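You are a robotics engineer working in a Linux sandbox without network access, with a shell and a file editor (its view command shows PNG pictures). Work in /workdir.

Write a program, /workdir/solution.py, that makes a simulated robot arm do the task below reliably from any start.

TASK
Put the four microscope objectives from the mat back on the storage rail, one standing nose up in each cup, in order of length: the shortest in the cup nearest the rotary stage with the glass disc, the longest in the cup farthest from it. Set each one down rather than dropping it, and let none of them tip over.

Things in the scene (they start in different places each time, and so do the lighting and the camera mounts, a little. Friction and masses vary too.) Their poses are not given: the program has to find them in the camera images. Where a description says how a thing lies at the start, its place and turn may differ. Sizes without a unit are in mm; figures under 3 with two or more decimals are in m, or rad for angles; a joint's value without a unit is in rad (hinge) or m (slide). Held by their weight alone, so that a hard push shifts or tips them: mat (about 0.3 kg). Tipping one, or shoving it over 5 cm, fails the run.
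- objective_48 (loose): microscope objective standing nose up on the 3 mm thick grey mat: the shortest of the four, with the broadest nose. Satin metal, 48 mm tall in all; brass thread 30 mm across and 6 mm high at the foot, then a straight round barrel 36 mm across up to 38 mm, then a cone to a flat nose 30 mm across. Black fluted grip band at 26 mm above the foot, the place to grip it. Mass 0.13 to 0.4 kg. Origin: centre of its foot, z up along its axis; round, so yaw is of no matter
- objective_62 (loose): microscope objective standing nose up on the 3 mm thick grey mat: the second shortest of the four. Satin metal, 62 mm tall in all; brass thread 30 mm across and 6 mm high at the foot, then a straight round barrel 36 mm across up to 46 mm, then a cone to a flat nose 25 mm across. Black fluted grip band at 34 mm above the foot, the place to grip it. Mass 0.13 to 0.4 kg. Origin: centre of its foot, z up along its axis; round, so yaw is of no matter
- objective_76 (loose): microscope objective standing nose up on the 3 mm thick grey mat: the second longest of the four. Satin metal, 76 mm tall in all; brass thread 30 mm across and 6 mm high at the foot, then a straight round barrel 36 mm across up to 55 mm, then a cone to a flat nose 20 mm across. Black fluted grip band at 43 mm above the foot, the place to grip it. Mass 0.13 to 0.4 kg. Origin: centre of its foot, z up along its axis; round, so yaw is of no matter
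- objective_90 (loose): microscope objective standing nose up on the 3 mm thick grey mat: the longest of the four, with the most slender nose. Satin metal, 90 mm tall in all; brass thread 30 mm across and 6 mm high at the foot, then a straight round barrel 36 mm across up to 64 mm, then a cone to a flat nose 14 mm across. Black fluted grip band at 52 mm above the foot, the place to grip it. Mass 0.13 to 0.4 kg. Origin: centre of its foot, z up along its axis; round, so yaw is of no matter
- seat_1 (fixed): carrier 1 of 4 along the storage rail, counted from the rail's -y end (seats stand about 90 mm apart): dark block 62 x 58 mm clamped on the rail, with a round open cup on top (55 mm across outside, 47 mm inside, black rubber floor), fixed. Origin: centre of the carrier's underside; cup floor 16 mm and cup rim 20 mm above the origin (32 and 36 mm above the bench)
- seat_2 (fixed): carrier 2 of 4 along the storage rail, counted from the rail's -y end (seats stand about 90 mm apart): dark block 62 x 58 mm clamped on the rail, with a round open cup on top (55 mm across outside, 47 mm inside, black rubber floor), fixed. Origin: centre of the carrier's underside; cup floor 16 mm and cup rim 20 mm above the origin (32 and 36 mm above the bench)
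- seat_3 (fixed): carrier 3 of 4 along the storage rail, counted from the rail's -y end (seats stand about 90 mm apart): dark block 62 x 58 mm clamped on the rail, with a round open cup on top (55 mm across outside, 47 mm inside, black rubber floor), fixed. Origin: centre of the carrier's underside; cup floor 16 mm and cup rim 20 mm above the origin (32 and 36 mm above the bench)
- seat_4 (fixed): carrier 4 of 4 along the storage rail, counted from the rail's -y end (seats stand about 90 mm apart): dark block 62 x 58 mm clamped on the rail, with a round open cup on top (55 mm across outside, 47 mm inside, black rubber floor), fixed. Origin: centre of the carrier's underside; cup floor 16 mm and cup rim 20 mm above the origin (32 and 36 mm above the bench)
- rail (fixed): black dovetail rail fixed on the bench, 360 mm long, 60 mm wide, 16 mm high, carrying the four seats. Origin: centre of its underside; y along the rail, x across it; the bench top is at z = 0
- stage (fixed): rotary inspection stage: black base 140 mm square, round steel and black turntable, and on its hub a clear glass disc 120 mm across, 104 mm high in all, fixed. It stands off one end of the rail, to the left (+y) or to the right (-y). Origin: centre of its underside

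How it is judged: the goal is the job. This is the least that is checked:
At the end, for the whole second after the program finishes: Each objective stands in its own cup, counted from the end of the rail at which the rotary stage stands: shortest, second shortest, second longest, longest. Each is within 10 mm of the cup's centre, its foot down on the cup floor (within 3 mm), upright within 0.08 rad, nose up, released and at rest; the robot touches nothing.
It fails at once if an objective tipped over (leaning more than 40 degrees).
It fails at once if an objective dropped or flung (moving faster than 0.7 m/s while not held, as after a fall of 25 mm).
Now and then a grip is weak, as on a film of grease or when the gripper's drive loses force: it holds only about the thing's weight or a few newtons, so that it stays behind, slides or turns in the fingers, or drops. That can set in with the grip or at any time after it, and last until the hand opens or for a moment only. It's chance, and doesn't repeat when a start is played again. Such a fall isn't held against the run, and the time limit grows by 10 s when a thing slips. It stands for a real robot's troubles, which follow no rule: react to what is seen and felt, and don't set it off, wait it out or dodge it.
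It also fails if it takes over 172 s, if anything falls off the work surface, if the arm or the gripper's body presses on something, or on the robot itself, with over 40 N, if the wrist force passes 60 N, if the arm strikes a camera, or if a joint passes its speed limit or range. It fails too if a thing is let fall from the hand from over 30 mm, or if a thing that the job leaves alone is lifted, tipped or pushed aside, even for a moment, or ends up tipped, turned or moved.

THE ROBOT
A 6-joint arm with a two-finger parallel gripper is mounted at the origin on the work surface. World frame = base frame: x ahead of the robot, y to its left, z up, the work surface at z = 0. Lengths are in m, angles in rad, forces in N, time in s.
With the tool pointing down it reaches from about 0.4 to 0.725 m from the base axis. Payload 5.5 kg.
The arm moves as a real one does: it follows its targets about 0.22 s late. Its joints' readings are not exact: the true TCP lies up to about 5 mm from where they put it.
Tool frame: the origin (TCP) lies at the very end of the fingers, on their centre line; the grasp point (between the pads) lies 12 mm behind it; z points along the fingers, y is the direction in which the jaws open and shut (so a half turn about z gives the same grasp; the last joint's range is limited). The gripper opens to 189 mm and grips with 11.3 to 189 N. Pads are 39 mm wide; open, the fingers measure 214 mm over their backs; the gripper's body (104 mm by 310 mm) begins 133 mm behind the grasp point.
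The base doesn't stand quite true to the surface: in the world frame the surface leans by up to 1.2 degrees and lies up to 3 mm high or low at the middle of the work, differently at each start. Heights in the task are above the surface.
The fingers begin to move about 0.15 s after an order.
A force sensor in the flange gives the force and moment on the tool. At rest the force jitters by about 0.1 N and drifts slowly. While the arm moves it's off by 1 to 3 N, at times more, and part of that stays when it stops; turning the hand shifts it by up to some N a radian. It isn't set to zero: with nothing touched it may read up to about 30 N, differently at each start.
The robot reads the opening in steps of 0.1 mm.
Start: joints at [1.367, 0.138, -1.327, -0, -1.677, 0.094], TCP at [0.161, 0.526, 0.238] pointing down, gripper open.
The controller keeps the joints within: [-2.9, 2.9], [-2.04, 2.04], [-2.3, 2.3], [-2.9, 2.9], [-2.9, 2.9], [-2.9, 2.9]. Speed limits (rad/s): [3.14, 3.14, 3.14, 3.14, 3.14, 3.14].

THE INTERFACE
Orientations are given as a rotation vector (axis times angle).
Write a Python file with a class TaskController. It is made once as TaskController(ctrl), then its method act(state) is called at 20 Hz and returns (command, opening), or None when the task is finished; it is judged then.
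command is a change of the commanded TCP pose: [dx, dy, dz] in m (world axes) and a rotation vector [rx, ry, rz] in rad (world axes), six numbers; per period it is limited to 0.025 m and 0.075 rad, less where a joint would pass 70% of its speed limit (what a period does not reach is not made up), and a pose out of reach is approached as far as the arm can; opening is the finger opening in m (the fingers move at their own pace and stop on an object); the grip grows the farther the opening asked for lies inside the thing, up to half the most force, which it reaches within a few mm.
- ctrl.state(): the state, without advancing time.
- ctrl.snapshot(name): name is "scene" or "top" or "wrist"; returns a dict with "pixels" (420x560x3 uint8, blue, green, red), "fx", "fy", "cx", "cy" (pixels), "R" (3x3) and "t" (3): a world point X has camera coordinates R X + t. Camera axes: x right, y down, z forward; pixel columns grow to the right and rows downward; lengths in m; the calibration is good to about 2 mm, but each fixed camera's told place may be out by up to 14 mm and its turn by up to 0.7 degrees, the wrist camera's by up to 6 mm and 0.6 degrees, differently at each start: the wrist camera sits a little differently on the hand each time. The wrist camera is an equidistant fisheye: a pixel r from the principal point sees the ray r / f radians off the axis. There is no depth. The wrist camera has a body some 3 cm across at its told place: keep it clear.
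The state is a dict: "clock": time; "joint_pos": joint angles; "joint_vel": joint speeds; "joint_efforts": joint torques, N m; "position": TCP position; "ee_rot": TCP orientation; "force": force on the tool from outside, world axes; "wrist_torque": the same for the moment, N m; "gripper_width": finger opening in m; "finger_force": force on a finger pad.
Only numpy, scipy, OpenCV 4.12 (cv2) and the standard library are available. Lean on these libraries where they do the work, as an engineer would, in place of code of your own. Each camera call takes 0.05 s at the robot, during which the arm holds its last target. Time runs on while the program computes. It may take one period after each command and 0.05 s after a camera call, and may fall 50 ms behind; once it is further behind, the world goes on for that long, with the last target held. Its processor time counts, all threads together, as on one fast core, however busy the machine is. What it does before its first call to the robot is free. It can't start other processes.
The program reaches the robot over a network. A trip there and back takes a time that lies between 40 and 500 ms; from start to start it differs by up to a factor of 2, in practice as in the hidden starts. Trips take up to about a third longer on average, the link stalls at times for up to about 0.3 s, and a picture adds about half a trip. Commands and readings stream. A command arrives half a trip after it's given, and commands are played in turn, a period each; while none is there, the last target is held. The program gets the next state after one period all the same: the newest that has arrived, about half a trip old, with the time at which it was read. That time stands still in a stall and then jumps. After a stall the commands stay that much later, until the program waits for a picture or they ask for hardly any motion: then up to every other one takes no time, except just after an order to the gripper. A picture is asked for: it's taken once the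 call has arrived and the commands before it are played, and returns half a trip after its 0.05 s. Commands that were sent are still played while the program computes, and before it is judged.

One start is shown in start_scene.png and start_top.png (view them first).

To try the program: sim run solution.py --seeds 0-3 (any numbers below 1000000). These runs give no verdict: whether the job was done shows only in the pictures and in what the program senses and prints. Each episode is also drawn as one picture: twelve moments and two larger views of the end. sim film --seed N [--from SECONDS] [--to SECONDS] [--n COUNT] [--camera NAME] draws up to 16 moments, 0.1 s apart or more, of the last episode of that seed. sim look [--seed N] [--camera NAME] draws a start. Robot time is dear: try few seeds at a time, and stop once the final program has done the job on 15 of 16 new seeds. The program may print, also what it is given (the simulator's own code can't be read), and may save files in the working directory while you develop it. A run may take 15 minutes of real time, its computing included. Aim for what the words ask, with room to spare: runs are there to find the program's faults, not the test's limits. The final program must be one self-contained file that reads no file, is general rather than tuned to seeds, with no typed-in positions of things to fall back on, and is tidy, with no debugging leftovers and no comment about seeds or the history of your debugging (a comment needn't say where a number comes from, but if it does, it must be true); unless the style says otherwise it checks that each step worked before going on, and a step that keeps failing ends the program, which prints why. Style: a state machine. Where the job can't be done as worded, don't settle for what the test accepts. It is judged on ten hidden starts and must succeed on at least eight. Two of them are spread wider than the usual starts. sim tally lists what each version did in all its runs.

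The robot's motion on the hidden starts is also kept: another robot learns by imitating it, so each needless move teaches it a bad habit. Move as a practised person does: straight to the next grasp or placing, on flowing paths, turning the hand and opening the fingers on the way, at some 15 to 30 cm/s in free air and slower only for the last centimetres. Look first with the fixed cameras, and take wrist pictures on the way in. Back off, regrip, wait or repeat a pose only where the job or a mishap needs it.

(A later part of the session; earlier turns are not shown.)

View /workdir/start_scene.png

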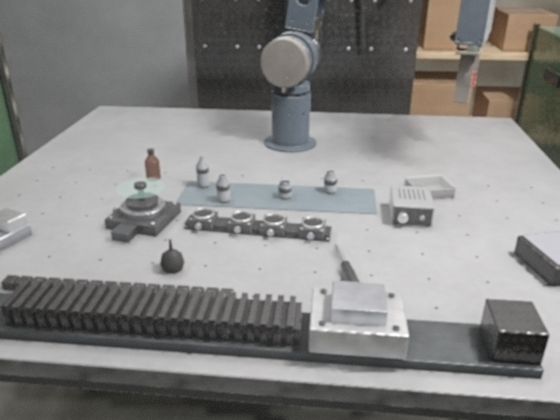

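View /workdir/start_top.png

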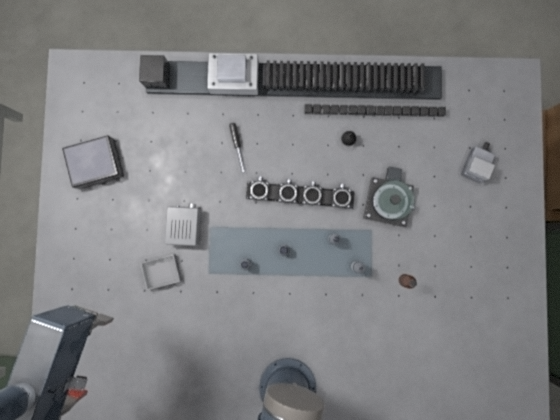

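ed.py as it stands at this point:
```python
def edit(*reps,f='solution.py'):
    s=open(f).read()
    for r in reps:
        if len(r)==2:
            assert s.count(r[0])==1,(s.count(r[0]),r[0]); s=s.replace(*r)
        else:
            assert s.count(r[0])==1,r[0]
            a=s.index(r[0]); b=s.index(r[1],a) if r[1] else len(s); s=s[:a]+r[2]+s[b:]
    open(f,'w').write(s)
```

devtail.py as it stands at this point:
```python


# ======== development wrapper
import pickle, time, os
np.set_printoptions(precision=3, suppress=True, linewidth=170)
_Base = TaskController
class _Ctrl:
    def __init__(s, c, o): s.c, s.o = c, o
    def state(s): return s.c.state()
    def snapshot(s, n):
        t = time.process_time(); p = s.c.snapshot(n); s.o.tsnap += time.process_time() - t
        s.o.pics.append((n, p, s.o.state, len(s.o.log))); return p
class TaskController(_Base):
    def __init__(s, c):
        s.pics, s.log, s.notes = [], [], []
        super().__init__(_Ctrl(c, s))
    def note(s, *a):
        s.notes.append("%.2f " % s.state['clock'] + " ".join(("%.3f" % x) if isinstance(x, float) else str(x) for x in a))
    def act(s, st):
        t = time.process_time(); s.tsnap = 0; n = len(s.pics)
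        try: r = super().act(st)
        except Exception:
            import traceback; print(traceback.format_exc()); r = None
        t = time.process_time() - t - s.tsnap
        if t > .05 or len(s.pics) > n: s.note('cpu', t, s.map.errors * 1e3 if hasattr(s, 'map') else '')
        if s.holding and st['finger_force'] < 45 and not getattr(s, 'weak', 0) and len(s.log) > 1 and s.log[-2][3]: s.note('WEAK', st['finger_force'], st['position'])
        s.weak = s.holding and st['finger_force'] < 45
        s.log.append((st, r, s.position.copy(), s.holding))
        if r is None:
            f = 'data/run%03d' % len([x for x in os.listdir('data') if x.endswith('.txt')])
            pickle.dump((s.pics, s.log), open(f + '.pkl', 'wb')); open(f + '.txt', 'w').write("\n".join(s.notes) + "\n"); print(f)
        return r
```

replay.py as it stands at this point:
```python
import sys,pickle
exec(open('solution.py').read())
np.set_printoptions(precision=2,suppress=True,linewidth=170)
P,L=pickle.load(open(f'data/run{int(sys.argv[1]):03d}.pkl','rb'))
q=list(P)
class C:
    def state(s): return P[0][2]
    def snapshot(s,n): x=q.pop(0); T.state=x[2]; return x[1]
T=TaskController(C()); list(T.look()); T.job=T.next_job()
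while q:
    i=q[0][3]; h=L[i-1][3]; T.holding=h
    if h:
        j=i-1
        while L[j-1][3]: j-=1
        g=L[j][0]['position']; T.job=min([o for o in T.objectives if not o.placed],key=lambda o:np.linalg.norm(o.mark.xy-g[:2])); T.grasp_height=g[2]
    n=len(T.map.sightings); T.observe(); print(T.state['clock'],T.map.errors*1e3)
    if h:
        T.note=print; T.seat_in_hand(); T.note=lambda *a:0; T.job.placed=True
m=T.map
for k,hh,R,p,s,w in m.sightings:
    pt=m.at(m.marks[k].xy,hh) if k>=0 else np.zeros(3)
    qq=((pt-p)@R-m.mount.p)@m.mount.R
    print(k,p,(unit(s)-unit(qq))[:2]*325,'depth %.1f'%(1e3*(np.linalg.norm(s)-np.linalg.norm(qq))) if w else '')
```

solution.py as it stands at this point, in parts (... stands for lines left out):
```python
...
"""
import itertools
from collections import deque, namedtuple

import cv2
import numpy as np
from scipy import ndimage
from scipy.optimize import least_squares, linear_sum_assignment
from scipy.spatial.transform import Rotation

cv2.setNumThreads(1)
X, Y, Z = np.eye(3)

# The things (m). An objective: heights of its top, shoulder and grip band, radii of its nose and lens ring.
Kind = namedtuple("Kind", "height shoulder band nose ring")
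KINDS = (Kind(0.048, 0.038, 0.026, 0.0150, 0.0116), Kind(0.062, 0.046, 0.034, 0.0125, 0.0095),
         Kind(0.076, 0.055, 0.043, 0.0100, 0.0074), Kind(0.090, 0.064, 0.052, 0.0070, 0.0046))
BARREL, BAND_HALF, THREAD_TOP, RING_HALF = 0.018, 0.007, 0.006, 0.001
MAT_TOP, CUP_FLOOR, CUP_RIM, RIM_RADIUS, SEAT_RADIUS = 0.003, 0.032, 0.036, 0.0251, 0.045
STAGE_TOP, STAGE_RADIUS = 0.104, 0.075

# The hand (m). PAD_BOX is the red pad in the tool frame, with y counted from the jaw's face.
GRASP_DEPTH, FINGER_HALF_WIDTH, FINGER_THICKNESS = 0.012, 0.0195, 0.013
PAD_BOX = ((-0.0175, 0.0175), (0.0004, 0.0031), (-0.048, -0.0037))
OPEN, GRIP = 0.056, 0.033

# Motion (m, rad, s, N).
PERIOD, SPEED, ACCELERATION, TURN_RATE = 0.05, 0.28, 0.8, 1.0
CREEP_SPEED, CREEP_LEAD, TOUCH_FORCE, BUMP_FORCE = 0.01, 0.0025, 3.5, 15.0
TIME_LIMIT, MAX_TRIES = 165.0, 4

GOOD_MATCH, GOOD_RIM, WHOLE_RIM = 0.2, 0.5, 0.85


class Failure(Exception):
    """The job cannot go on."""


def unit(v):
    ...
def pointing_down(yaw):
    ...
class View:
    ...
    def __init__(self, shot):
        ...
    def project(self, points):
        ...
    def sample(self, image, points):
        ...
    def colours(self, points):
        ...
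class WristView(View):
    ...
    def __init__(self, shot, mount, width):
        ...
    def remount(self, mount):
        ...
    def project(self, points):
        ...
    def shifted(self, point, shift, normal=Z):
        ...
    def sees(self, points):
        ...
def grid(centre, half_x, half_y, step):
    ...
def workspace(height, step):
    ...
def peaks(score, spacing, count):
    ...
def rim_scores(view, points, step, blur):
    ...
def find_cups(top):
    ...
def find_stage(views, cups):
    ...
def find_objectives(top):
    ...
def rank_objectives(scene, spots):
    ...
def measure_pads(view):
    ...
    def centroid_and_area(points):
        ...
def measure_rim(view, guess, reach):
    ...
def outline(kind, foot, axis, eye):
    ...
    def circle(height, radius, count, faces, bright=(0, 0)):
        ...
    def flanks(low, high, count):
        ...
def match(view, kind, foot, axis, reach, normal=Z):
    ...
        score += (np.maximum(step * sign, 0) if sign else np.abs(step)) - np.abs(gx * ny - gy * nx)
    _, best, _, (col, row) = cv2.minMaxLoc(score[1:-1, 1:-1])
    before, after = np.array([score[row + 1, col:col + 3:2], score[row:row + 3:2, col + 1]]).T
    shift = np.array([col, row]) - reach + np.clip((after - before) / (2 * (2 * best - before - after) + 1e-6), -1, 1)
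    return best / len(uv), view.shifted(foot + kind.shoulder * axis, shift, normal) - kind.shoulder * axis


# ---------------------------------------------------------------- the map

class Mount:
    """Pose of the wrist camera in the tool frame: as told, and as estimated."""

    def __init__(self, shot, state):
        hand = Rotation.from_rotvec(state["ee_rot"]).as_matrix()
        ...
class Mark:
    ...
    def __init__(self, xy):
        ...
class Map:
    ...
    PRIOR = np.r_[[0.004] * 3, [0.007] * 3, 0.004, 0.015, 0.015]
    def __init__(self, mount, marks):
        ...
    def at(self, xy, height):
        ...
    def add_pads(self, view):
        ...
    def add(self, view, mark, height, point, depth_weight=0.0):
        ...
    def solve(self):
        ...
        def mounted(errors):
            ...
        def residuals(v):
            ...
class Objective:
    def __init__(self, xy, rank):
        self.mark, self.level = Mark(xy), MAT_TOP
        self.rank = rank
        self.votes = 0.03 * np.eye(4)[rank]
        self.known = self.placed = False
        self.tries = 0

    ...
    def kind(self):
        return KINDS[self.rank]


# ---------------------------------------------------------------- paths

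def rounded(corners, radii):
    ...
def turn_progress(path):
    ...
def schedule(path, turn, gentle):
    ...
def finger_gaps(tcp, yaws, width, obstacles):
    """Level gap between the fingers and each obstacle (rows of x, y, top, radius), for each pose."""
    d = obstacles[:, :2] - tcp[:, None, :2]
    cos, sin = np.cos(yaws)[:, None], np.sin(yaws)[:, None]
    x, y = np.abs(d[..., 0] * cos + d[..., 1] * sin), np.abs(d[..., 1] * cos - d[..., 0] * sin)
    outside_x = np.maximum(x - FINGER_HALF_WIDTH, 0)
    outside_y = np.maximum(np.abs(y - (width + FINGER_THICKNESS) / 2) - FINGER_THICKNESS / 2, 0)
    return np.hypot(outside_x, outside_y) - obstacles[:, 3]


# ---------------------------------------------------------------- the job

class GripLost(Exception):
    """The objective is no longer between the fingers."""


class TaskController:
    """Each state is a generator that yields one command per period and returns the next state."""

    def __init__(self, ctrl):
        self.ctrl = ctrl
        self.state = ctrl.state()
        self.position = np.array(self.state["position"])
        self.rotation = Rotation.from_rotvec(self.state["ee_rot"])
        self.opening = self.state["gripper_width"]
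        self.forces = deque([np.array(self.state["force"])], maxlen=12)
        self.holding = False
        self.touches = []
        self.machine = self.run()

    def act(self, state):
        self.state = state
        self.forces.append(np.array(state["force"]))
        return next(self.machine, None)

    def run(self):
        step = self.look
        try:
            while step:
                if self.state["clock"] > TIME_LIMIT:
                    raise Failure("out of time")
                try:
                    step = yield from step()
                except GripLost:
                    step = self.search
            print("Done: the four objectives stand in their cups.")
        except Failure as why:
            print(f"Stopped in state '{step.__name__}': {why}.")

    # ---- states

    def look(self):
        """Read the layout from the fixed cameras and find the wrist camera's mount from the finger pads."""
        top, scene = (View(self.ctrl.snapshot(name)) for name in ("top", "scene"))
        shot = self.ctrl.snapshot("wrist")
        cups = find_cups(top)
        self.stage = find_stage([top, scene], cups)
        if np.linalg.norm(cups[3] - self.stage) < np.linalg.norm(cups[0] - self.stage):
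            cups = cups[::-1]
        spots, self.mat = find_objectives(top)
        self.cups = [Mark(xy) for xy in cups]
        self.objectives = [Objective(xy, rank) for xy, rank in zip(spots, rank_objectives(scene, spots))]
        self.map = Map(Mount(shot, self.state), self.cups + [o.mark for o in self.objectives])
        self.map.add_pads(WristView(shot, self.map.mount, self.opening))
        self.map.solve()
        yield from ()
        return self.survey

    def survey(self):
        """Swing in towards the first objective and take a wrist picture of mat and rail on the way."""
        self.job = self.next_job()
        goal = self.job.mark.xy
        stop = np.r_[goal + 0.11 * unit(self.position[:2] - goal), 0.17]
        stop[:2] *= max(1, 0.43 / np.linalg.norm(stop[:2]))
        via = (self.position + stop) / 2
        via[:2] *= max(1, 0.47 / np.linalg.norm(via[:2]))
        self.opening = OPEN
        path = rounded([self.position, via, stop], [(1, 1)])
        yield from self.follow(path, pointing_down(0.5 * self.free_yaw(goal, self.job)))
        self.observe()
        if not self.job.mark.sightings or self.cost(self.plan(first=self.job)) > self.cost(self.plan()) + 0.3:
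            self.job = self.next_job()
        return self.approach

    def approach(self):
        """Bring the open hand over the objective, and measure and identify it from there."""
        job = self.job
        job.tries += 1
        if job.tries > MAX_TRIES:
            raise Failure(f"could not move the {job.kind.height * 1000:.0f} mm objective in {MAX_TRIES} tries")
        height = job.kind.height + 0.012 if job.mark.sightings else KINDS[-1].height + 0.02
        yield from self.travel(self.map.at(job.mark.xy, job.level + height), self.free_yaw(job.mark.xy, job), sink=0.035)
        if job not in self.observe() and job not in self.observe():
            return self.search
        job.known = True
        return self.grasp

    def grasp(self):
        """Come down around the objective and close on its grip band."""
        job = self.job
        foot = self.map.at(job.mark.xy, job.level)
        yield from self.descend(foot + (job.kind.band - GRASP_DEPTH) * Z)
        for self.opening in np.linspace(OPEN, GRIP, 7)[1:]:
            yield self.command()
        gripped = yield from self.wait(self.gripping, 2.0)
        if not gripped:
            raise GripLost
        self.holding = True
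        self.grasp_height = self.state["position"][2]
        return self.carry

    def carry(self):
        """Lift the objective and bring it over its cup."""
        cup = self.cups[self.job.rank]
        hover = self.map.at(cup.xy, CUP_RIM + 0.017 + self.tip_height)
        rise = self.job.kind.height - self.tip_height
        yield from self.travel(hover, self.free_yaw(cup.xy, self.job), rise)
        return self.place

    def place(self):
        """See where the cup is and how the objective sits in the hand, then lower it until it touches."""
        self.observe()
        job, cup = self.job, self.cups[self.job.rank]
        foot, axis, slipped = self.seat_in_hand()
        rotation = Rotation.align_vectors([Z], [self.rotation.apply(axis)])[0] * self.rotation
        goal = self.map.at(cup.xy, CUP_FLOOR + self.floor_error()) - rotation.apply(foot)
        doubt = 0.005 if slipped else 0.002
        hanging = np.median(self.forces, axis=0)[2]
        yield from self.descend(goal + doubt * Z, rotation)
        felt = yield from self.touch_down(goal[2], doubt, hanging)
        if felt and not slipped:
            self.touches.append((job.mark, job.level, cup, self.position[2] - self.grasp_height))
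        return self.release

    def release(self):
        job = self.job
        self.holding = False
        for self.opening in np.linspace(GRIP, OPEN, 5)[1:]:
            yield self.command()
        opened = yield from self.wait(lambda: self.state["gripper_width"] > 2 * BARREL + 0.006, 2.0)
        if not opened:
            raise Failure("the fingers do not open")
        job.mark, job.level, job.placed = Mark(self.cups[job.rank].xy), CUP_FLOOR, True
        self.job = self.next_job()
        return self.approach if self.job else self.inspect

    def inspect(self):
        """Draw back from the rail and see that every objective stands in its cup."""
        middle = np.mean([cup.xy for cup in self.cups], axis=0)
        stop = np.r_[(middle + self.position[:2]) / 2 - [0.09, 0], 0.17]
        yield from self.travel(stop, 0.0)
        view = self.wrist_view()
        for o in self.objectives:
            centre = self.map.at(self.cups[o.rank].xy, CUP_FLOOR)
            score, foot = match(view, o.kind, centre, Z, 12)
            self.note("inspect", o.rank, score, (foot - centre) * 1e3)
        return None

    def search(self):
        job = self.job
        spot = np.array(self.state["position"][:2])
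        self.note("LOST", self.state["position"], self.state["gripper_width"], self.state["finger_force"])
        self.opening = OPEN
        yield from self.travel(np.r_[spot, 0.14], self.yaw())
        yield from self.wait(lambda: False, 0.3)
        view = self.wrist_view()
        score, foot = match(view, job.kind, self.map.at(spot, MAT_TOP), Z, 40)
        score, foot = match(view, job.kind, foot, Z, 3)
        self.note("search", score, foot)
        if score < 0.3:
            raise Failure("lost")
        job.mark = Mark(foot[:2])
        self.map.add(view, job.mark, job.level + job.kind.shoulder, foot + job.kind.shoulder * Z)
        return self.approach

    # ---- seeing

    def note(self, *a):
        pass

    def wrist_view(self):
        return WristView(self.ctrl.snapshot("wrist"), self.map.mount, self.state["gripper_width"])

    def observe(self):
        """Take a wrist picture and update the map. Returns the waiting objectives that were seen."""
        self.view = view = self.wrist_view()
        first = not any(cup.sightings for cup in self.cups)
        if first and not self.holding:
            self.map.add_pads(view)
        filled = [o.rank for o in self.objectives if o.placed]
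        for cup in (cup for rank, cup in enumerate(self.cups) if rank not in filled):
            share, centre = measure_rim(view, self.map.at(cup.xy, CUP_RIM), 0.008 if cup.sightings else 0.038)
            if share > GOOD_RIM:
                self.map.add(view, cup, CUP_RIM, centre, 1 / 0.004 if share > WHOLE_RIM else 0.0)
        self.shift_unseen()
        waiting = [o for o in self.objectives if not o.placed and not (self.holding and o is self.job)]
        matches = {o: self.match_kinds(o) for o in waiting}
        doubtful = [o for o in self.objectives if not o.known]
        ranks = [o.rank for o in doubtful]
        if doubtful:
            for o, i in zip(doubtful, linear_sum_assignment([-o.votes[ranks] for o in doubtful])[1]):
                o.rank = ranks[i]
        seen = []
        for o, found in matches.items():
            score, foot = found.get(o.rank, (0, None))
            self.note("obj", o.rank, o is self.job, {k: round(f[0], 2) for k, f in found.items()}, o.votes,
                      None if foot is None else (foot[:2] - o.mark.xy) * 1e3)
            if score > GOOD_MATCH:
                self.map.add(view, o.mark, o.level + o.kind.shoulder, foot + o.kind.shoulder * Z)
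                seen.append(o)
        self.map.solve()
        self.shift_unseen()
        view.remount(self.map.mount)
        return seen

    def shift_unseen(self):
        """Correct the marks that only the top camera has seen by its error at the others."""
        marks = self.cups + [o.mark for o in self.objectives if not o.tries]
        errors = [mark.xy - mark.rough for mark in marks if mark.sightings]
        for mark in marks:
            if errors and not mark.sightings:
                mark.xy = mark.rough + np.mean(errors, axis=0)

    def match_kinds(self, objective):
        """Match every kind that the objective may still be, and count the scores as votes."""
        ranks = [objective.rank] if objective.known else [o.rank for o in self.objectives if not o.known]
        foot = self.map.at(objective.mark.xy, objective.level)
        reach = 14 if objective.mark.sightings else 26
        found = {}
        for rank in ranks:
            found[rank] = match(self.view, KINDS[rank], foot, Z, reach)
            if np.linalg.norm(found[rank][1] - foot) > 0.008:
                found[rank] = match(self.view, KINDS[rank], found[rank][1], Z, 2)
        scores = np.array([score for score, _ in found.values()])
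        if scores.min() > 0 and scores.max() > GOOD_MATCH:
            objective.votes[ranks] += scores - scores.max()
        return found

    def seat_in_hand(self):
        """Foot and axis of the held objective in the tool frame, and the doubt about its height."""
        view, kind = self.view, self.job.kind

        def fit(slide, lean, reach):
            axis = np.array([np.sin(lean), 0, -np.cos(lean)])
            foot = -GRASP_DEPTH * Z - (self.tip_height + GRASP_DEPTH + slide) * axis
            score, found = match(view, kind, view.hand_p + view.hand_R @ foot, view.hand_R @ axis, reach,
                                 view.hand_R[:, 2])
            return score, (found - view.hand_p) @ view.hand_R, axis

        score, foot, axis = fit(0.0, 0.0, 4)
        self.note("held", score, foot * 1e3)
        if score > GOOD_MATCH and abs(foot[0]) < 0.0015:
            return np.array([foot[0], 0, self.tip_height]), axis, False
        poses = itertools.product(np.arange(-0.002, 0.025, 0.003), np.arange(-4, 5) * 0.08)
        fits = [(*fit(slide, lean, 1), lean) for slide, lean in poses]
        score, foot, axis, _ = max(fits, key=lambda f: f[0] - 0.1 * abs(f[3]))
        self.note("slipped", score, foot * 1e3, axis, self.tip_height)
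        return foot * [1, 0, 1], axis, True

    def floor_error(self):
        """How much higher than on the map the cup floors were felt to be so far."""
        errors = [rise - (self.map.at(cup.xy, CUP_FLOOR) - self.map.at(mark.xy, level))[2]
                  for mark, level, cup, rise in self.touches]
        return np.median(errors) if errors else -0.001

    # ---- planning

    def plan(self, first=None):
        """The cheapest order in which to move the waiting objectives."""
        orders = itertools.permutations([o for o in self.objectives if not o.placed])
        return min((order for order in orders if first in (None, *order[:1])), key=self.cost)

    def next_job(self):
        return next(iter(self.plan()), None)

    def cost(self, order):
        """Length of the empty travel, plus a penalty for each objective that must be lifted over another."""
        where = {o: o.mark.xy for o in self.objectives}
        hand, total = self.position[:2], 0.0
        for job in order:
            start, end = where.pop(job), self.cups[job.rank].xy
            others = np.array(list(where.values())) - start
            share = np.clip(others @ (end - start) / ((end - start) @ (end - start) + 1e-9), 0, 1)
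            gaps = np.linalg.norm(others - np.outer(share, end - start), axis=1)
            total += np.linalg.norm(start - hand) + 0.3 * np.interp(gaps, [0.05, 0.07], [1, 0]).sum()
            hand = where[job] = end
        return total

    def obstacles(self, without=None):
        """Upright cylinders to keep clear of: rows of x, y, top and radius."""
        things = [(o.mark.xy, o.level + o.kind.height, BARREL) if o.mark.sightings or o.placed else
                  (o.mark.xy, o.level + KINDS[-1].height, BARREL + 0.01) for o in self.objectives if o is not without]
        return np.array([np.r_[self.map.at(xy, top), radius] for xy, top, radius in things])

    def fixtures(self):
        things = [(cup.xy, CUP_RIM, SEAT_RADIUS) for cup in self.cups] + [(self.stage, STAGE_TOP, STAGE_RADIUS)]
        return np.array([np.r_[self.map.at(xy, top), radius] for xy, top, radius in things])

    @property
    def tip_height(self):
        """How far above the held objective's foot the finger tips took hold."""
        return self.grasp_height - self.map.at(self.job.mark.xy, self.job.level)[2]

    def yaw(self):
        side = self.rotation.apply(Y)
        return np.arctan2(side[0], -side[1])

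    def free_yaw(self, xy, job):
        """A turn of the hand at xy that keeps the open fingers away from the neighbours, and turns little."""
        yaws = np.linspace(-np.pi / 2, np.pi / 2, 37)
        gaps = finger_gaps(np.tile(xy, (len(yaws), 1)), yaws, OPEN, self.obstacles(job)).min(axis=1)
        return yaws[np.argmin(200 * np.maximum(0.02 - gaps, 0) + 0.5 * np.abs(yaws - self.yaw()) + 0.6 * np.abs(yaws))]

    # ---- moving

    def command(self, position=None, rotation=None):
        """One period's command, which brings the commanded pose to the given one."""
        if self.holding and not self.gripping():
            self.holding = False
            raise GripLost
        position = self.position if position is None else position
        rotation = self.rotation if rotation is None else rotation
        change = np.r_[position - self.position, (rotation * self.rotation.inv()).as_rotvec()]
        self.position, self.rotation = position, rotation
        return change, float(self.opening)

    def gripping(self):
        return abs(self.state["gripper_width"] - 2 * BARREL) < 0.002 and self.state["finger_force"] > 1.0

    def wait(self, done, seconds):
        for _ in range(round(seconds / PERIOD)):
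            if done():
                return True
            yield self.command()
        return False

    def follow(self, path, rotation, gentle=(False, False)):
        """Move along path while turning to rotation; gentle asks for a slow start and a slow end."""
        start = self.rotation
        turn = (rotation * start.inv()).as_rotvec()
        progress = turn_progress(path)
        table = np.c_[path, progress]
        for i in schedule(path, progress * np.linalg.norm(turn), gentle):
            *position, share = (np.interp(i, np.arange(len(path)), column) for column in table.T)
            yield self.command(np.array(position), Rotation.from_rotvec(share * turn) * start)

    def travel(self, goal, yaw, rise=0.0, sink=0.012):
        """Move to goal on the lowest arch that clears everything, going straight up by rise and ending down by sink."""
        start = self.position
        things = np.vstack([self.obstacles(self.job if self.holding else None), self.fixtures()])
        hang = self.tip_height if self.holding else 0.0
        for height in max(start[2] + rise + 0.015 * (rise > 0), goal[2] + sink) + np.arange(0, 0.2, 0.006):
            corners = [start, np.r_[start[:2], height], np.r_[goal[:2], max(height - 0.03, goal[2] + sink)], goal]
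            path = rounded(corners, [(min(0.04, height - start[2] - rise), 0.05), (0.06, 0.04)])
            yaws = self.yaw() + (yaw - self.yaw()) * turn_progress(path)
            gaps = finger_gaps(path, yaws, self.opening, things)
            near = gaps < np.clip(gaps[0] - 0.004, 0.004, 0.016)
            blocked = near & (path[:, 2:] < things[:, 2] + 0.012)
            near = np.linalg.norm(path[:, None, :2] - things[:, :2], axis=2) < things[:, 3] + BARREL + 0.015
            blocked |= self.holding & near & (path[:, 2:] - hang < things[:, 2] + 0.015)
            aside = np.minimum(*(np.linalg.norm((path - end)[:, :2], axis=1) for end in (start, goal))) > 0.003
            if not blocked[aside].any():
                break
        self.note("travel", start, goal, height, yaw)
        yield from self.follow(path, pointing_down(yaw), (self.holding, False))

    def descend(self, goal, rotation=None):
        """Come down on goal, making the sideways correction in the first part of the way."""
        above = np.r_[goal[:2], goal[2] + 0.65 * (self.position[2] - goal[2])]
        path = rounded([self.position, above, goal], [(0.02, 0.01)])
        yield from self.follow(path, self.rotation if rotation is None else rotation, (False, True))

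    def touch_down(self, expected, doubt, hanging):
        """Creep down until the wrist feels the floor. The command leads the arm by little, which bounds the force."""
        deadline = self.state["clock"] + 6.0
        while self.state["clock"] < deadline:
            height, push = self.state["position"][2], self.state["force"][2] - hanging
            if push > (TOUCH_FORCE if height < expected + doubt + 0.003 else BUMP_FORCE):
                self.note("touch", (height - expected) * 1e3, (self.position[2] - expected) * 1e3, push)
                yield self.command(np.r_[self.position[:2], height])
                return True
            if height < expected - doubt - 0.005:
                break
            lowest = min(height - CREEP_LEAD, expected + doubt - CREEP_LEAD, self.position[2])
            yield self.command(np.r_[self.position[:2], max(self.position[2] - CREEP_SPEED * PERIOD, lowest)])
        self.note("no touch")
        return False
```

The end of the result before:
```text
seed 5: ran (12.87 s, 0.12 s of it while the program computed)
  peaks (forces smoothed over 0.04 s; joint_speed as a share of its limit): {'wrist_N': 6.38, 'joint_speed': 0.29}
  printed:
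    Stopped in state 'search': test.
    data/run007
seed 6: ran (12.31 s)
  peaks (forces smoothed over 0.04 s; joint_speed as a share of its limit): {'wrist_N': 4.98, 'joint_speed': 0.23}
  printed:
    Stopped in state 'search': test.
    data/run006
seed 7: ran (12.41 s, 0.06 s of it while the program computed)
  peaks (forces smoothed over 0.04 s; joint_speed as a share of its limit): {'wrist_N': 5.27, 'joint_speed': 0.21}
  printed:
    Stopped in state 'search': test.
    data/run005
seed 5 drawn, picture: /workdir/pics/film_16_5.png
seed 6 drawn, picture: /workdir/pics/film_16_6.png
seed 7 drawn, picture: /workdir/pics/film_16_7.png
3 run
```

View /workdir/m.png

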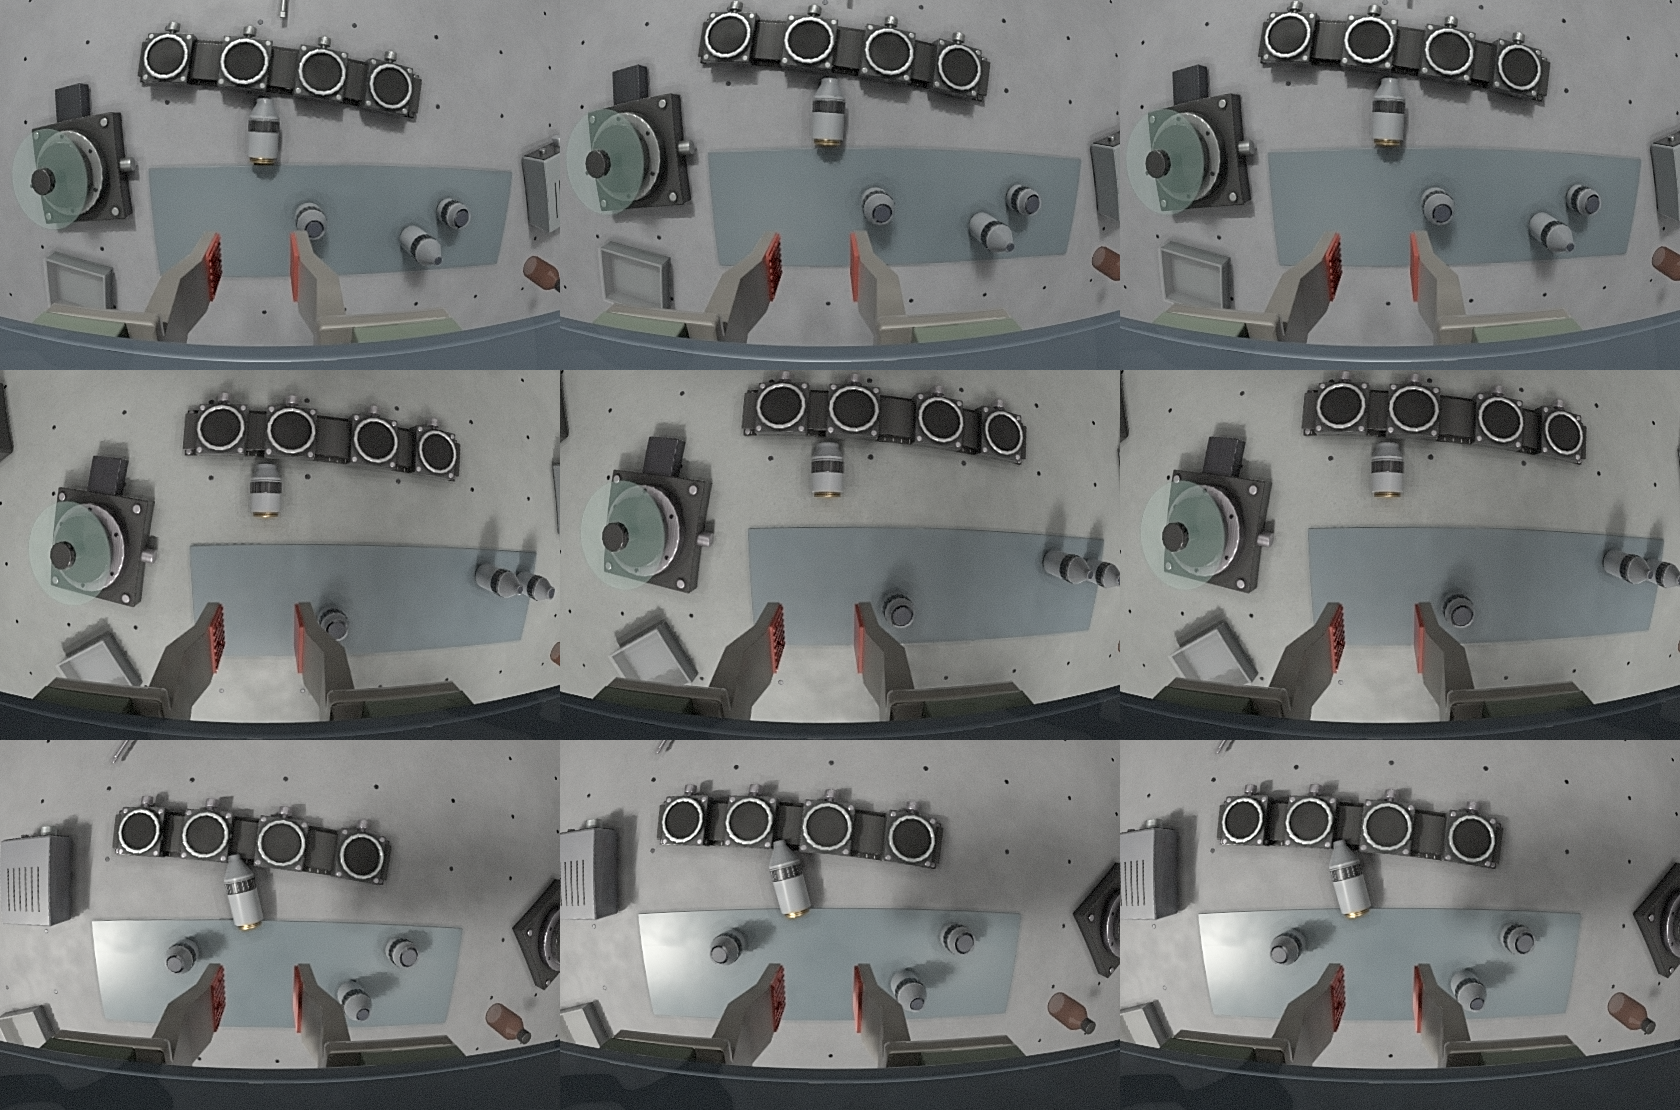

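```bash
cd /workdir; python3 - <<'E'
from ed import edit
edit(
("RIM_RADIUS, SEAT_RADIUS = 0.003, 0.032, 0.036, 0.0251, 0.045\n","RIM_RADIUS = 0.003, 0.032, 0.036, 0.0251\nRAIL_HALF_LENGTH, RAIL_HALF_WIDTH = 0.18, 0.032\n"),
("OPEN, GRIP = 0.056, 0.033\n",'''OPEN, GRIP, EASE = 0.056, 0.033, 0.0003
HAND_HULL = np.array([(x * side, y, z) for x, half, z in ((0.02, 0.06, -0.03), (0.02, 0.06, -0.08), (0.025, 0.14, -0.12),
                                                          (0.052, 0.155, -0.145), (0.052, 0.155, -0.19), (0.12, 0.03, -0.245))
                      for side in (-1, 1) for y in np.linspace(-half, half, 15)])
'''),
("GOOD_MATCH, GOOD_RIM, WHOLE_RIM = 0.2, 0.5, 0.85","# Scores of the picture matches, and how far from its cup's centre an objective may stand (m).\nGOOD_MATCH, SURE_MATCH, GOOD_RIM, WHOLE_RIM = 0.2, 0.33, 0.5, 0.85\nSEATED = 0.007"),
("# ---------------------------------------------------------------- the map",'''def direction(heading, elevation=0.0):
    return np.array([np.cos(heading) * np.cos(elevation), np.sin(heading) * np.cos(elevation), np.sin(elevation)])


def fit_fallen(view, kind, foot, axis):
    """Refine the heading, elevation and height of an objective that lies or leans. Returns score, foot and axis."""
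    middle = foot + kind.band * axis

    def trial(v):
        tried = direction(*v[:2])
        centre = view.eye + (middle - view.eye) * (1 - v[2])
        return *match(view, kind, centre - kind.band * tried, tried, 5), tried

    start = np.array([np.arctan2(axis[1], axis[0]), np.arcsin(axis[2]), 0.0])
    simplex = start + np.vstack([np.zeros(3), np.diag([0.08, 0.2, 0.03])])
    best = minimize(lambda v: -trial(v)[0], start, method="Nelder-Mead", options={"initial_simplex": simplex, "maxfev": 50})
    return trial(best.x)


# ---------------------------------------------------------------- the map'''),
("least_squares, linear_sum_assignment","least_squares, linear_sum_assignment, minimize"),
("        self.known = self.placed = False\n","        self.known = self.placed = False\n        self.fallen = None  # foot and axis, if it has fallen over\n"),
("        return KINDS[self.rank]\n",'''        return KINDS[self.rank]

    @property
    def certain(self):
        return self.known or self.votes[self.rank] > np.delete(self.votes, self.rank).max() + 0.1
'''),
("        self.holding = False\n        self.touches = []","        self.holding = False\n        self.touches = []\n        self.lost_at = None"),
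("                except GripLost:\n                    step = self.search","                except GripLost:\n                    print(f\"Lost the grip in state '{step.__name__}'.\")\n                    self.lost_at = np.array(self.state[\"position\"][:2])\n                    step = self.search"),
("        self.job = self.next_job()\n        goal","        self.job = self.plan()[0]\n        goal"),
("            self.job = self.next_job()\n        return self.approach\n\n    def approach","            self.job = self.plan()[0]\n        return self.approach\n\n    def approach"),
("    def approach(self):","    # ---- seeing",'''    def choose(self):
        """Take up the next objective. One that has fallen comes first, once there is room to stand it up."""
        fallen = [o for o in self.objectives if o.fallen]
        for self.job in fallen:
            self.spot = self.free_spot()
            if self.spot:
                return self.fetch
        for self.job in self.plan():
            return self.approach
        if fallen:
            raise Failure("no room on the mat to stand the fallen objective up")
        return self.inspect

    def approach(self):
        """Bring the open hand over the objective, and measure and identify it from there."""
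        job = self.job
        self.count_try()
        height = job.kind.height + 0.012 if job.mark.sightings else KINDS[-1].height + 0.02
        hover = self.map.at(job.mark.xy, job.level + height)
        yield from self.travel(hover, self.free_yaw(job.mark.xy), sink=0.035)
        seen = job in self.observe()
        if not (seen and job.certain):
            seen |= job in self.observe()
        if not seen:
            self.lost_at = job.mark.xy
            return self.search
        job.known = True
        return self.grasp

    def grasp(self):
        """Come down around the objective and close on its grip band."""
        job = self.job
        yield from self.descend(self.map.at(job.mark.xy, job.level + job.kind.band - GRASP_DEPTH))
        yield from self.close()
        self.grasp_height = self.state["position"][2]
        return self.carry

    def carry(self):
        """Lift the objective, straight up until the fingers would clear it had it stayed, and bring it over its cup."""
        cup = self.cups[self.job.rank]
        hover = self.map.at(cup.xy, CUP_RIM + 0.017 + self.tip_height)
        rise = self.job.kind.height - self.tip_height
        yield from self.travel(hover, self.free_yaw(cup.xy), rise, load=(self.tip_height, BARREL))
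        return self.place

    def place(self):
        """See where the cup is and how the objective sits in the hand, then lower it until it touches."""
        self.observe()
        job, cup = self.job, self.cups[self.job.rank]
        foot, axis, slipped = self.seat_in_hand()
        rotation = Rotation.align_vectors([Z], [self.rotation.apply(axis)])[0] * self.rotation
        goal = self.map.at(cup.xy, CUP_FLOOR + self.floor_error()) - rotation.apply(foot)
        felt = yield from self.set_down(goal, 0.005 if slipped else 0.002, rotation)
        if felt and not slipped:
            self.touches.append((job.mark, job.level, cup, self.position[2] - self.grasp_height))
        yield from self.let_go()
        job.mark, job.level, job.placed = Mark(cup.xy), CUP_FLOOR, True
        return self.choose()

    def inspect(self):
        """Draw back from the rail and see that every objective stands in its cup."""
        middle = np.mean([cup.xy for cup in self.cups], axis=0)
        yield from self.travel(np.r_[(middle + self.position[:2]) / 2 - [0.08, 0], 0.16], 0.0)
        view = self.wrist_view()
        for job in self.objectives:
            centre = self.map.at(self.cups[job.rank].xy, CUP_FLOOR)
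            score, foot = match(view, job.kind, centre, Z, 12)
            self.note("inspect", job.rank, score, (foot - centre) * 1e3)
            if score < GOOD_MATCH or np.linalg.norm(foot - centre) > SEATED:
                self.job, self.lost_at, job.placed = job, centre[:2], False
                self.count_try()
                return self.search
        return None

    # ---- states that follow a mishap

    def search(self):
        """Find the objective again around the place where it was lost, standing or fallen."""
        job = self.job
        self.note("LOST", self.state["position"], self.state["gripper_width"], self.state["finger_force"])
        self.opening = OPEN
        job.placed, job.fallen = False, None
        if self.rotation.apply(Z)[2] > -0.98:
            yield from self.straighten()
        for offset in ([-0.03, 0], [0.06, 0.06], [-0.12, -0.06]):
            xy = self.lost_at + offset
            xy *= np.clip(np.linalg.norm(xy), 0.39, 0.70) / np.linalg.norm(xy)
            yield from self.travel(np.r_[xy, 0.16], 0.0, rise=max(0.14 - self.position[2], 0))
            yield from self.settle()
            view = self.wrist_view()
            found = self.scan(view)
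            if found:
                break
        else:
            raise Failure(f"cannot find the {job.kind.height * 1000:.0f} mm objective")
        foot, axis = found
        job.mark, job.level = Mark(foot[:2]), self.level(foot[:2])
        if axis[2] < 0.9:
            job.fallen = found
            return self.choose()
        self.map.add(view, job.mark, job.level + job.kind.shoulder, foot + job.kind.shoulder * Z)
        job.placed = np.linalg.norm(foot[:2] - self.cups[job.rank].xy) < SEATED
        return self.choose() if job.placed else self.approach

    def fetch(self):
        """Take the fallen objective from above, across its barrel."""
        job = self.job
        self.count_try()
        foot, axis = job.fallen
        tip, yaw = self.fallen_grasp(foot, axis)
        yield from self.travel(tip + 0.06 * Z, yaw, sink=0.03)
        yield from self.settle()
        view = self.wrist_view()
        score, foot, axis = self.fit_loose(view, match(view, job.kind, foot, axis, 20)[1], axis)
        self.note("fetch", score, foot, axis)
        if score < GOOD_MATCH:
            self.lost_at = tip[:2]
            return self.search
        tip, yaw = self.fallen_grasp(foot, axis)
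        yield from self.descend(tip, pointing_down(yaw))
        yield from self.close()
        job.fallen = foot, axis
        return self.lay

    def lay(self):
        """Lay it on the free spot, pointing across the arm's reach, so that the hand can lean along it."""
        job, (xy, heading) = self.job, self.spot
        foot, axis = job.fallen
        foot, axis = self.rotation.inv().apply([foot - self.position, axis])
        yaw = min((heading - np.pi, heading), key=lambda yaw: abs(yaw - self.yaw()))
        yield from self.travel(self.map.at(xy, 0.06), yaw, rise=0.03, load=(0.02, 0.07))
        leaning = self.rotation.apply(axis)
        level = unit(leaning * [1, 1, 0])
        rotation = Rotation.align_vectors([level], [leaning])[0] * self.rotation
        goal = self.map.at(xy, MAT_TOP + BARREL - rotation.apply(foot)[2])
        yield from self.set_down(goal, 0.004, rotation)
        yield from self.let_go()
        foot = self.position + rotation.apply(foot)
        job.fallen = self.map.at(foot[:2], MAT_TOP + BARREL), level
        return self.stand_up

    def stand_up(self):
        """Grip it with the hand leaning 45 degrees towards its nose, swing through a right angle and set it down."""
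        job = self.job
        foot, axis = job.fallen
        along = max(0.022, job.kind.band - GRASP_DEPTH)
        tip = foot + along * axis + 0.003 * Z
        raise_nose = np.cross(axis, Z)
        leaning = Rotation.from_rotvec(-np.pi / 4 * raise_nose) * pointing_down(self.yaw())
        yield from self.swing(tip + 0.035 * Z, leaning)
        yield from self.descend(tip)
        yield from self.close()
        upright = Rotation.from_rotvec(np.pi / 2 * raise_nose) * leaning
        yield from self.swing(tip + 0.03 * Z, leaning)
        yield from self.swing(tip + (along + 0.015) * Z, upright)
        yield from self.set_down(self.map.at(tip[:2], MAT_TOP + along), 0.006, upright)
        yield from self.let_go()
        job.mark, job.level, job.fallen = Mark(tip[:2]), MAT_TOP, None
        yield from self.straighten()
        return self.approach

'''),
("    def note(self, *a):\n        pass\n","    def note(self, *a):\n        pass\n"),
("if not o.placed and not (self.holding and o is self.job)]","if not (o.placed or o.fallen or self.holding and o is self.job)]"),
("    def floor_error(self):",'''    def level(self, xy):
        """Height of what an objective at xy rests on."""
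        if np.linalg.norm(self.rail() - xy, axis=1).min() < RAIL_HALF_WIDTH:
            return CUP_FLOOR
        return MAT_TOP if cv2.pointPolygonTest(self.mat_outline(), xy.tolist(), False) > 0 else 0.0

    def mat_outline(self):
        return np.float32(self.mat + np.mean([cup.xy - cup.rough for cup in self.cups], axis=0))

    def fit_loose(self, view, foot, axis):
        """Score, foot and axis of the fallen objective; it is taken to lie flat where the fit says nearly so."""
        kind = self.job.kind
        score, foot, axis = fit_fallen(view, kind, foot, axis)
        middle = foot + kind.band * axis
        flat = self.map.at(middle[:2], self.level(middle[:2]) + BARREL)
        if abs(axis[2]) < 0.15 and abs(middle[2] - flat[2]) < 0.01:
            axis = unit(axis * [1, 1, 0])
            foot = match(view, kind, flat - kind.band * axis, axis, 5)[1]
        return score, foot, axis

    def scan(self, view):
        """Look for the objective in patches of the picture, the nearest first. Returns its foot and axis, or None."""
        kind, others = self.job.kind, self.obstacles(self.job)[:, :2]
        patches = grid(np.r_[self.lost_at, 0], 0.2, 0.2, 0.05).reshape(-1, 3)[:, :2]
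        for xy in sorted(patches, key=lambda xy: np.linalg.norm(xy - self.lost_at))[:69]:
            base = self.map.at(xy, self.level(xy))
            foot = match(view, kind, base, Z, 28)[1]
            foot = match(view, kind, self.map.at(foot[:2], self.level(foot[:2])), Z, 12)[1]
            fits = [(*match(view, kind, foot, Z, 3), Z)]
            if fits[0][0] < SURE_MATCH + 0.07:
                axes = map(direction, np.arange(30) * 2 * np.pi / 30)
                score, foot, axis = max(((*match(view, kind, base + BARREL * Z - kind.band * axis, axis, 28), axis)
                                         for axis in axes), key=lambda fit: fit[0])
                if score > GOOD_MATCH:
                    fits.append(self.fit_loose(view, foot, axis))
            score, foot, axis = max(fits, key=lambda fit: fit[0])
            self.note("scan", xy, [round(f[0], 2) for f in fits], foot, axis)
            apart = np.linalg.norm(others - (foot + kind.band * axis)[:2], axis=1).min() > 0.028
            if score > SURE_MATCH and apart:
                return foot, axis
        return None

    def floor_error(self):'''),
("[o for o in self.objectives if not o.placed])\n","[o for o in self.objectives if not (o.placed or o.fallen)])\n"),
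("    def next_job(self):","    def cost(",'''    def count_try(self):
        self.job.tries += 1
        if self.job.tries > MAX_TRIES:
            raise Failure(f"could not put the {self.job.kind.height * 1000:.0f} mm objective away in {MAX_TRIES} tries")

'''),
("165.0, 4","165.0, 6"),
("    def obstacles(self","    @property\n    def tip_height",'''    def obstacles(self, without=None):
        """The objectives as upright cylinders to keep clear of: rows of x, y, top and radius."""
        rows = []
        for o in (o for o in self.objectives if o is not without):
            if o.fallen:
                foot, axis = o.fallen
                rows += [np.r_[foot + s * axis + BARREL * Z, BARREL + 0.004] for s in np.arange(0.01, o.kind.height, 0.02)]
            elif o.mark.sightings or o.placed:
                rows.append(np.r_[self.map.at(o.mark.xy, o.level + o.kind.height), BARREL])
            else:
                rows.append(np.r_[self.map.at(o.mark.xy, o.level + KINDS[-1].height), BARREL + 0.01])
        return np.array(rows)

    def rail(self):
        """Points along the rail's centre line."""
        cups = np.array([cup.xy for cup in self.cups])
        return cups.mean(axis=0) + np.outer(np.linspace(-1, 1, 21) * (RAIL_HALF_LENGTH - 0.02), unit(cups[3] - cups[0]))

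    def fixtures(self):
        things = [(xy, CUP_RIM, RAIL_HALF_WIDTH) for xy in self.rail()] + [(self.stage, STAGE_TOP, STAGE_RADIUS)]
        return np.array([np.r_[self.map.at(xy, top), radius] for xy, top, radius in things])

    def fallen_grasp(self, foot, axis):
        """Place of the finger tips and turn of the hand that take the fallen objective with the most room."""
        yaw = (np.arctan2(axis[1], axis[0]) + np.pi / 2) % np.pi - np.pi / 2
        yaw = min((yaw - np.pi, yaw, yaw + np.pi), key=lambda y: abs(y) + 0.2 * abs(y - self.yaw()))
        along = np.arange(0.006, self.job.kind.shoulder - 0.004, 0.003)
        tips = foot + np.outer(along, axis) - 0.009 * Z
        things = np.vstack([self.obstacles(self.job), self.fixtures()])
        gaps = finger_gaps(tips, np.full(len(tips), yaw), OPEN, things)
        gaps = np.where(things[:, 2] > tips[:, 2:] - 0.003, gaps, 1).min(axis=1)
        if gaps.max() < 0.002:
            raise Failure("the fallen objective lies where the fingers cannot get around it")
        return tips[np.argmax(np.minimum(gaps, 0.015) - 0.1 * np.abs(along - 0.4 * self.job.kind.height))], yaw

    def free_spot(self):
        """A place near the middle of the mat, and a heading, where the hand can lean both ways; None if there is none."""
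        things = np.vstack([self.obstacles(self.job), self.fixtures()])
        leaning = np.vstack([Rotation.from_euler("xy", [np.pi, lean]).apply(HAND_HULL) for lean in (-np.pi / 4, np.pi / 4)])
        hull = np.vstack([leaning, grid(np.zeros(3), 0.06, 0.04, 0.02).reshape(-1, 3)])
        best, spot = 0.012, None
        for place in grid(self.map.at(self.mat_outline().mean(axis=0), 0.02), 0.045, 0.06, 0.015).reshape(-1, 3):
            for turn in (-0.3, 0.0, 0.3) if np.linalg.norm(place[:2]) > 0.395 else ():
                heading = np.arctan2(place[1], place[0]) + np.pi / 2 + turn
                points = place + Rotation.from_euler("z", heading).apply(hull)
                beside = cdist(points[:, :2], things[:, :2]) - things[:, 3]
                room = min(np.maximum(beside, points[:, 2:] - things[:, 2]).min(), 0.04)
                room -= 0.01 * abs(turn) + 0.02 * abs(place[1] - self.mat[:, 1].mean())
                if room > best:
                    best, spot = room, (place[:2], heading)
        return spot

'''),
("from scipy.spatial.transform","from scipy.spatial.distance import cdist\nfrom scipy.spatial.transform"),
("def free_yaw(self, xy, job):","def free_yaw(self, xy):"),("self.obstacles(job)).min(axis=1)","self.obstacles(self.job)).min(axis=1)"),("self.free_yaw(goal, self.job)","self.free_yaw(goal)"),
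("    def follow(self",'''    def settle(self):
        """Wait until the arm has caught up with its commands."""
        arrived = yield from self.wait(lambda: np.linalg.norm(self.state["position"] - self.position) < 0.002
                                       and np.abs(self.state["joint_vel"]).max() < 0.02, 3.0)
        if not arrived:
            raise Failure("the arm does not reach its goal")

    def close(self):
        for self.opening in np.linspace(OPEN, GRIP, 7)[1:]:
            yield self.command()
        self.holding = yield from self.wait(self.gripping, 2.0)
        if not self.holding:
            raise GripLost

    def let_go(self):
        self.holding = False
        for self.opening in np.linspace(2 * BARREL, OPEN, 5)[1:]:
            yield self.command()
        opened = yield from self.wait(lambda: self.state["gripper_width"] > 2 * BARREL + 0.002, 2.0)
        if not opened:
            raise Failure("the fingers do not open")

    def swing(self, goal, rotation):
        """Move straight to goal while turning far, and come to rest."""
        position, start = self.position, self.rotation
        turn = (rotation * start.inv()).as_rotvec()
        seconds = 0.4 + max(np.linalg.norm(turn) / 0.7, np.linalg.norm(goal - position) / 0.15)
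        for u in np.linspace(0, 1, round(seconds / PERIOD) + 1)[1:]:
            share = u * u * (3 - 2 * u)
            yield self.command(position + (goal - position) * (1 - (1 - share) ** 3),
                               Rotation.from_rotvec(share * turn) * start)
        if np.linalg.norm(turn) > 0.1:
            yield from self.settle()

    def straighten(self):
        """Rise clear of the objective and point the leaning hand down again."""
        above = self.map.at(self.position[:2], MAT_TOP + self.job.kind.height + 0.035)
        yield from self.swing(above, pointing_down(self.yaw()))

    def follow(self'''),
("    def travel(self","        for height in",'''    def travel(self, goal, yaw, rise=0.0, sink=0.012, load=None):
        """Move to goal on the lowest arch that clears everything, going straight up by rise and ending down by sink.

        load is how far the held objective hangs below the finger tips, and how far it reaches around them.
        """
        start = self.position
        things = np.vstack([self.obstacles(self.job if load else None), self.fixtures()])
'''),
("            near = np.linalg.norm(path[:, None","            aside =",'''            if load:
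                near = cdist(path[:, :2], things[:, :2]) < things[:, 3] + load[1] + 0.015
                blocked |= near & (path[:, 2:] - load[0] < things[:, 2] + 0.015)
'''),
("    def touch_down","        deadline",'''    def set_down(self, goal, doubt, rotation):
        """Lower the objective to within doubt of goal, then creep on until the wrist feels it touch.

        The grip is eased and the command leads the arm by little, both of which bound the force.
        """
        expected, hanging = goal[2], np.median(self.forces, axis=0)[2]
        if self.state["finger_force"] > 50:
            self.opening = self.state["gripper_width"] + EASE
        yield from self.descend(goal + doubt * Z, rotation)
'''),
('self.note("touch", (height - expected) * 1e3, (self.position[2] - expected) * 1e3, push)','self.note("touch", (height - expected) * 1e3, (self.position[2] - expected) * 1e3, push, self.state["finger_force"])'),
)
edit(("st['finger_force'] < 45 and not","s.opening == GRIP and st['finger_force'] < 45 and not"),f='devtail.py')
E
sed -i 's/T.next_job()/T.plan()[0]/' replay.py
cat > t8.py <<'E'
import sys,pickle,time
exec(open('solution.py').read())
np.set_printoptions(precision=3,suppress=True,linewidth=170)
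for r in (5,6,7):
  P,L=pickle.load(open(f'data/run{r:03d}.pkl','rb'))
  q=list(P)
  class C:
    def state(s): return P[0][2]
    def snapshot(s,n): x=q.pop(0); T.state=x[2]; return x[1]
  T=TaskController(C()); list(T.look())
  while len(q)>3: T.observe()
  j=[i for i,l in enumerate(L) if l[3]]; g=L[j[0]][0]['position']; T.job=min(T.objectives,key=lambda o:np.linalg.norm(o.mark.xy-g[:2])); T.lost_at=L[j[-1]+1][0]['position'][:2]
  q.pop(0); T.note=print; t=time.process_time(); v=T.wrist_view(); f=T.scan(v); print(T.job.rank,f,time.process_time()-t, fit_fallen(v,T.job.kind,*f),T.map.at(f[0][:2],BARREL))
  T.job.fallen=f; t=time.process_time(); print(T.fallen_grasp(*f),T.free_spot(),time.process_time()-t)
  if r==5:
    SURE_MATCH=.9; t=time.process_time(); T.note=lambda *a:print(a[2],end=' '); T.scan(v); print(time.process_time()-t); SURE_MATCH=.33
E
python3 t8.py
```

```text
Traceback (most recent call last):
  File "/workdir/t8.py", line 11, in <module>
    while len(q)>3: T.observe()
                    ~~~~~~~~~^^
  File "<string>", line 755, in observe
AttributeError: 'TaskController' object has no attribute 'job'
```

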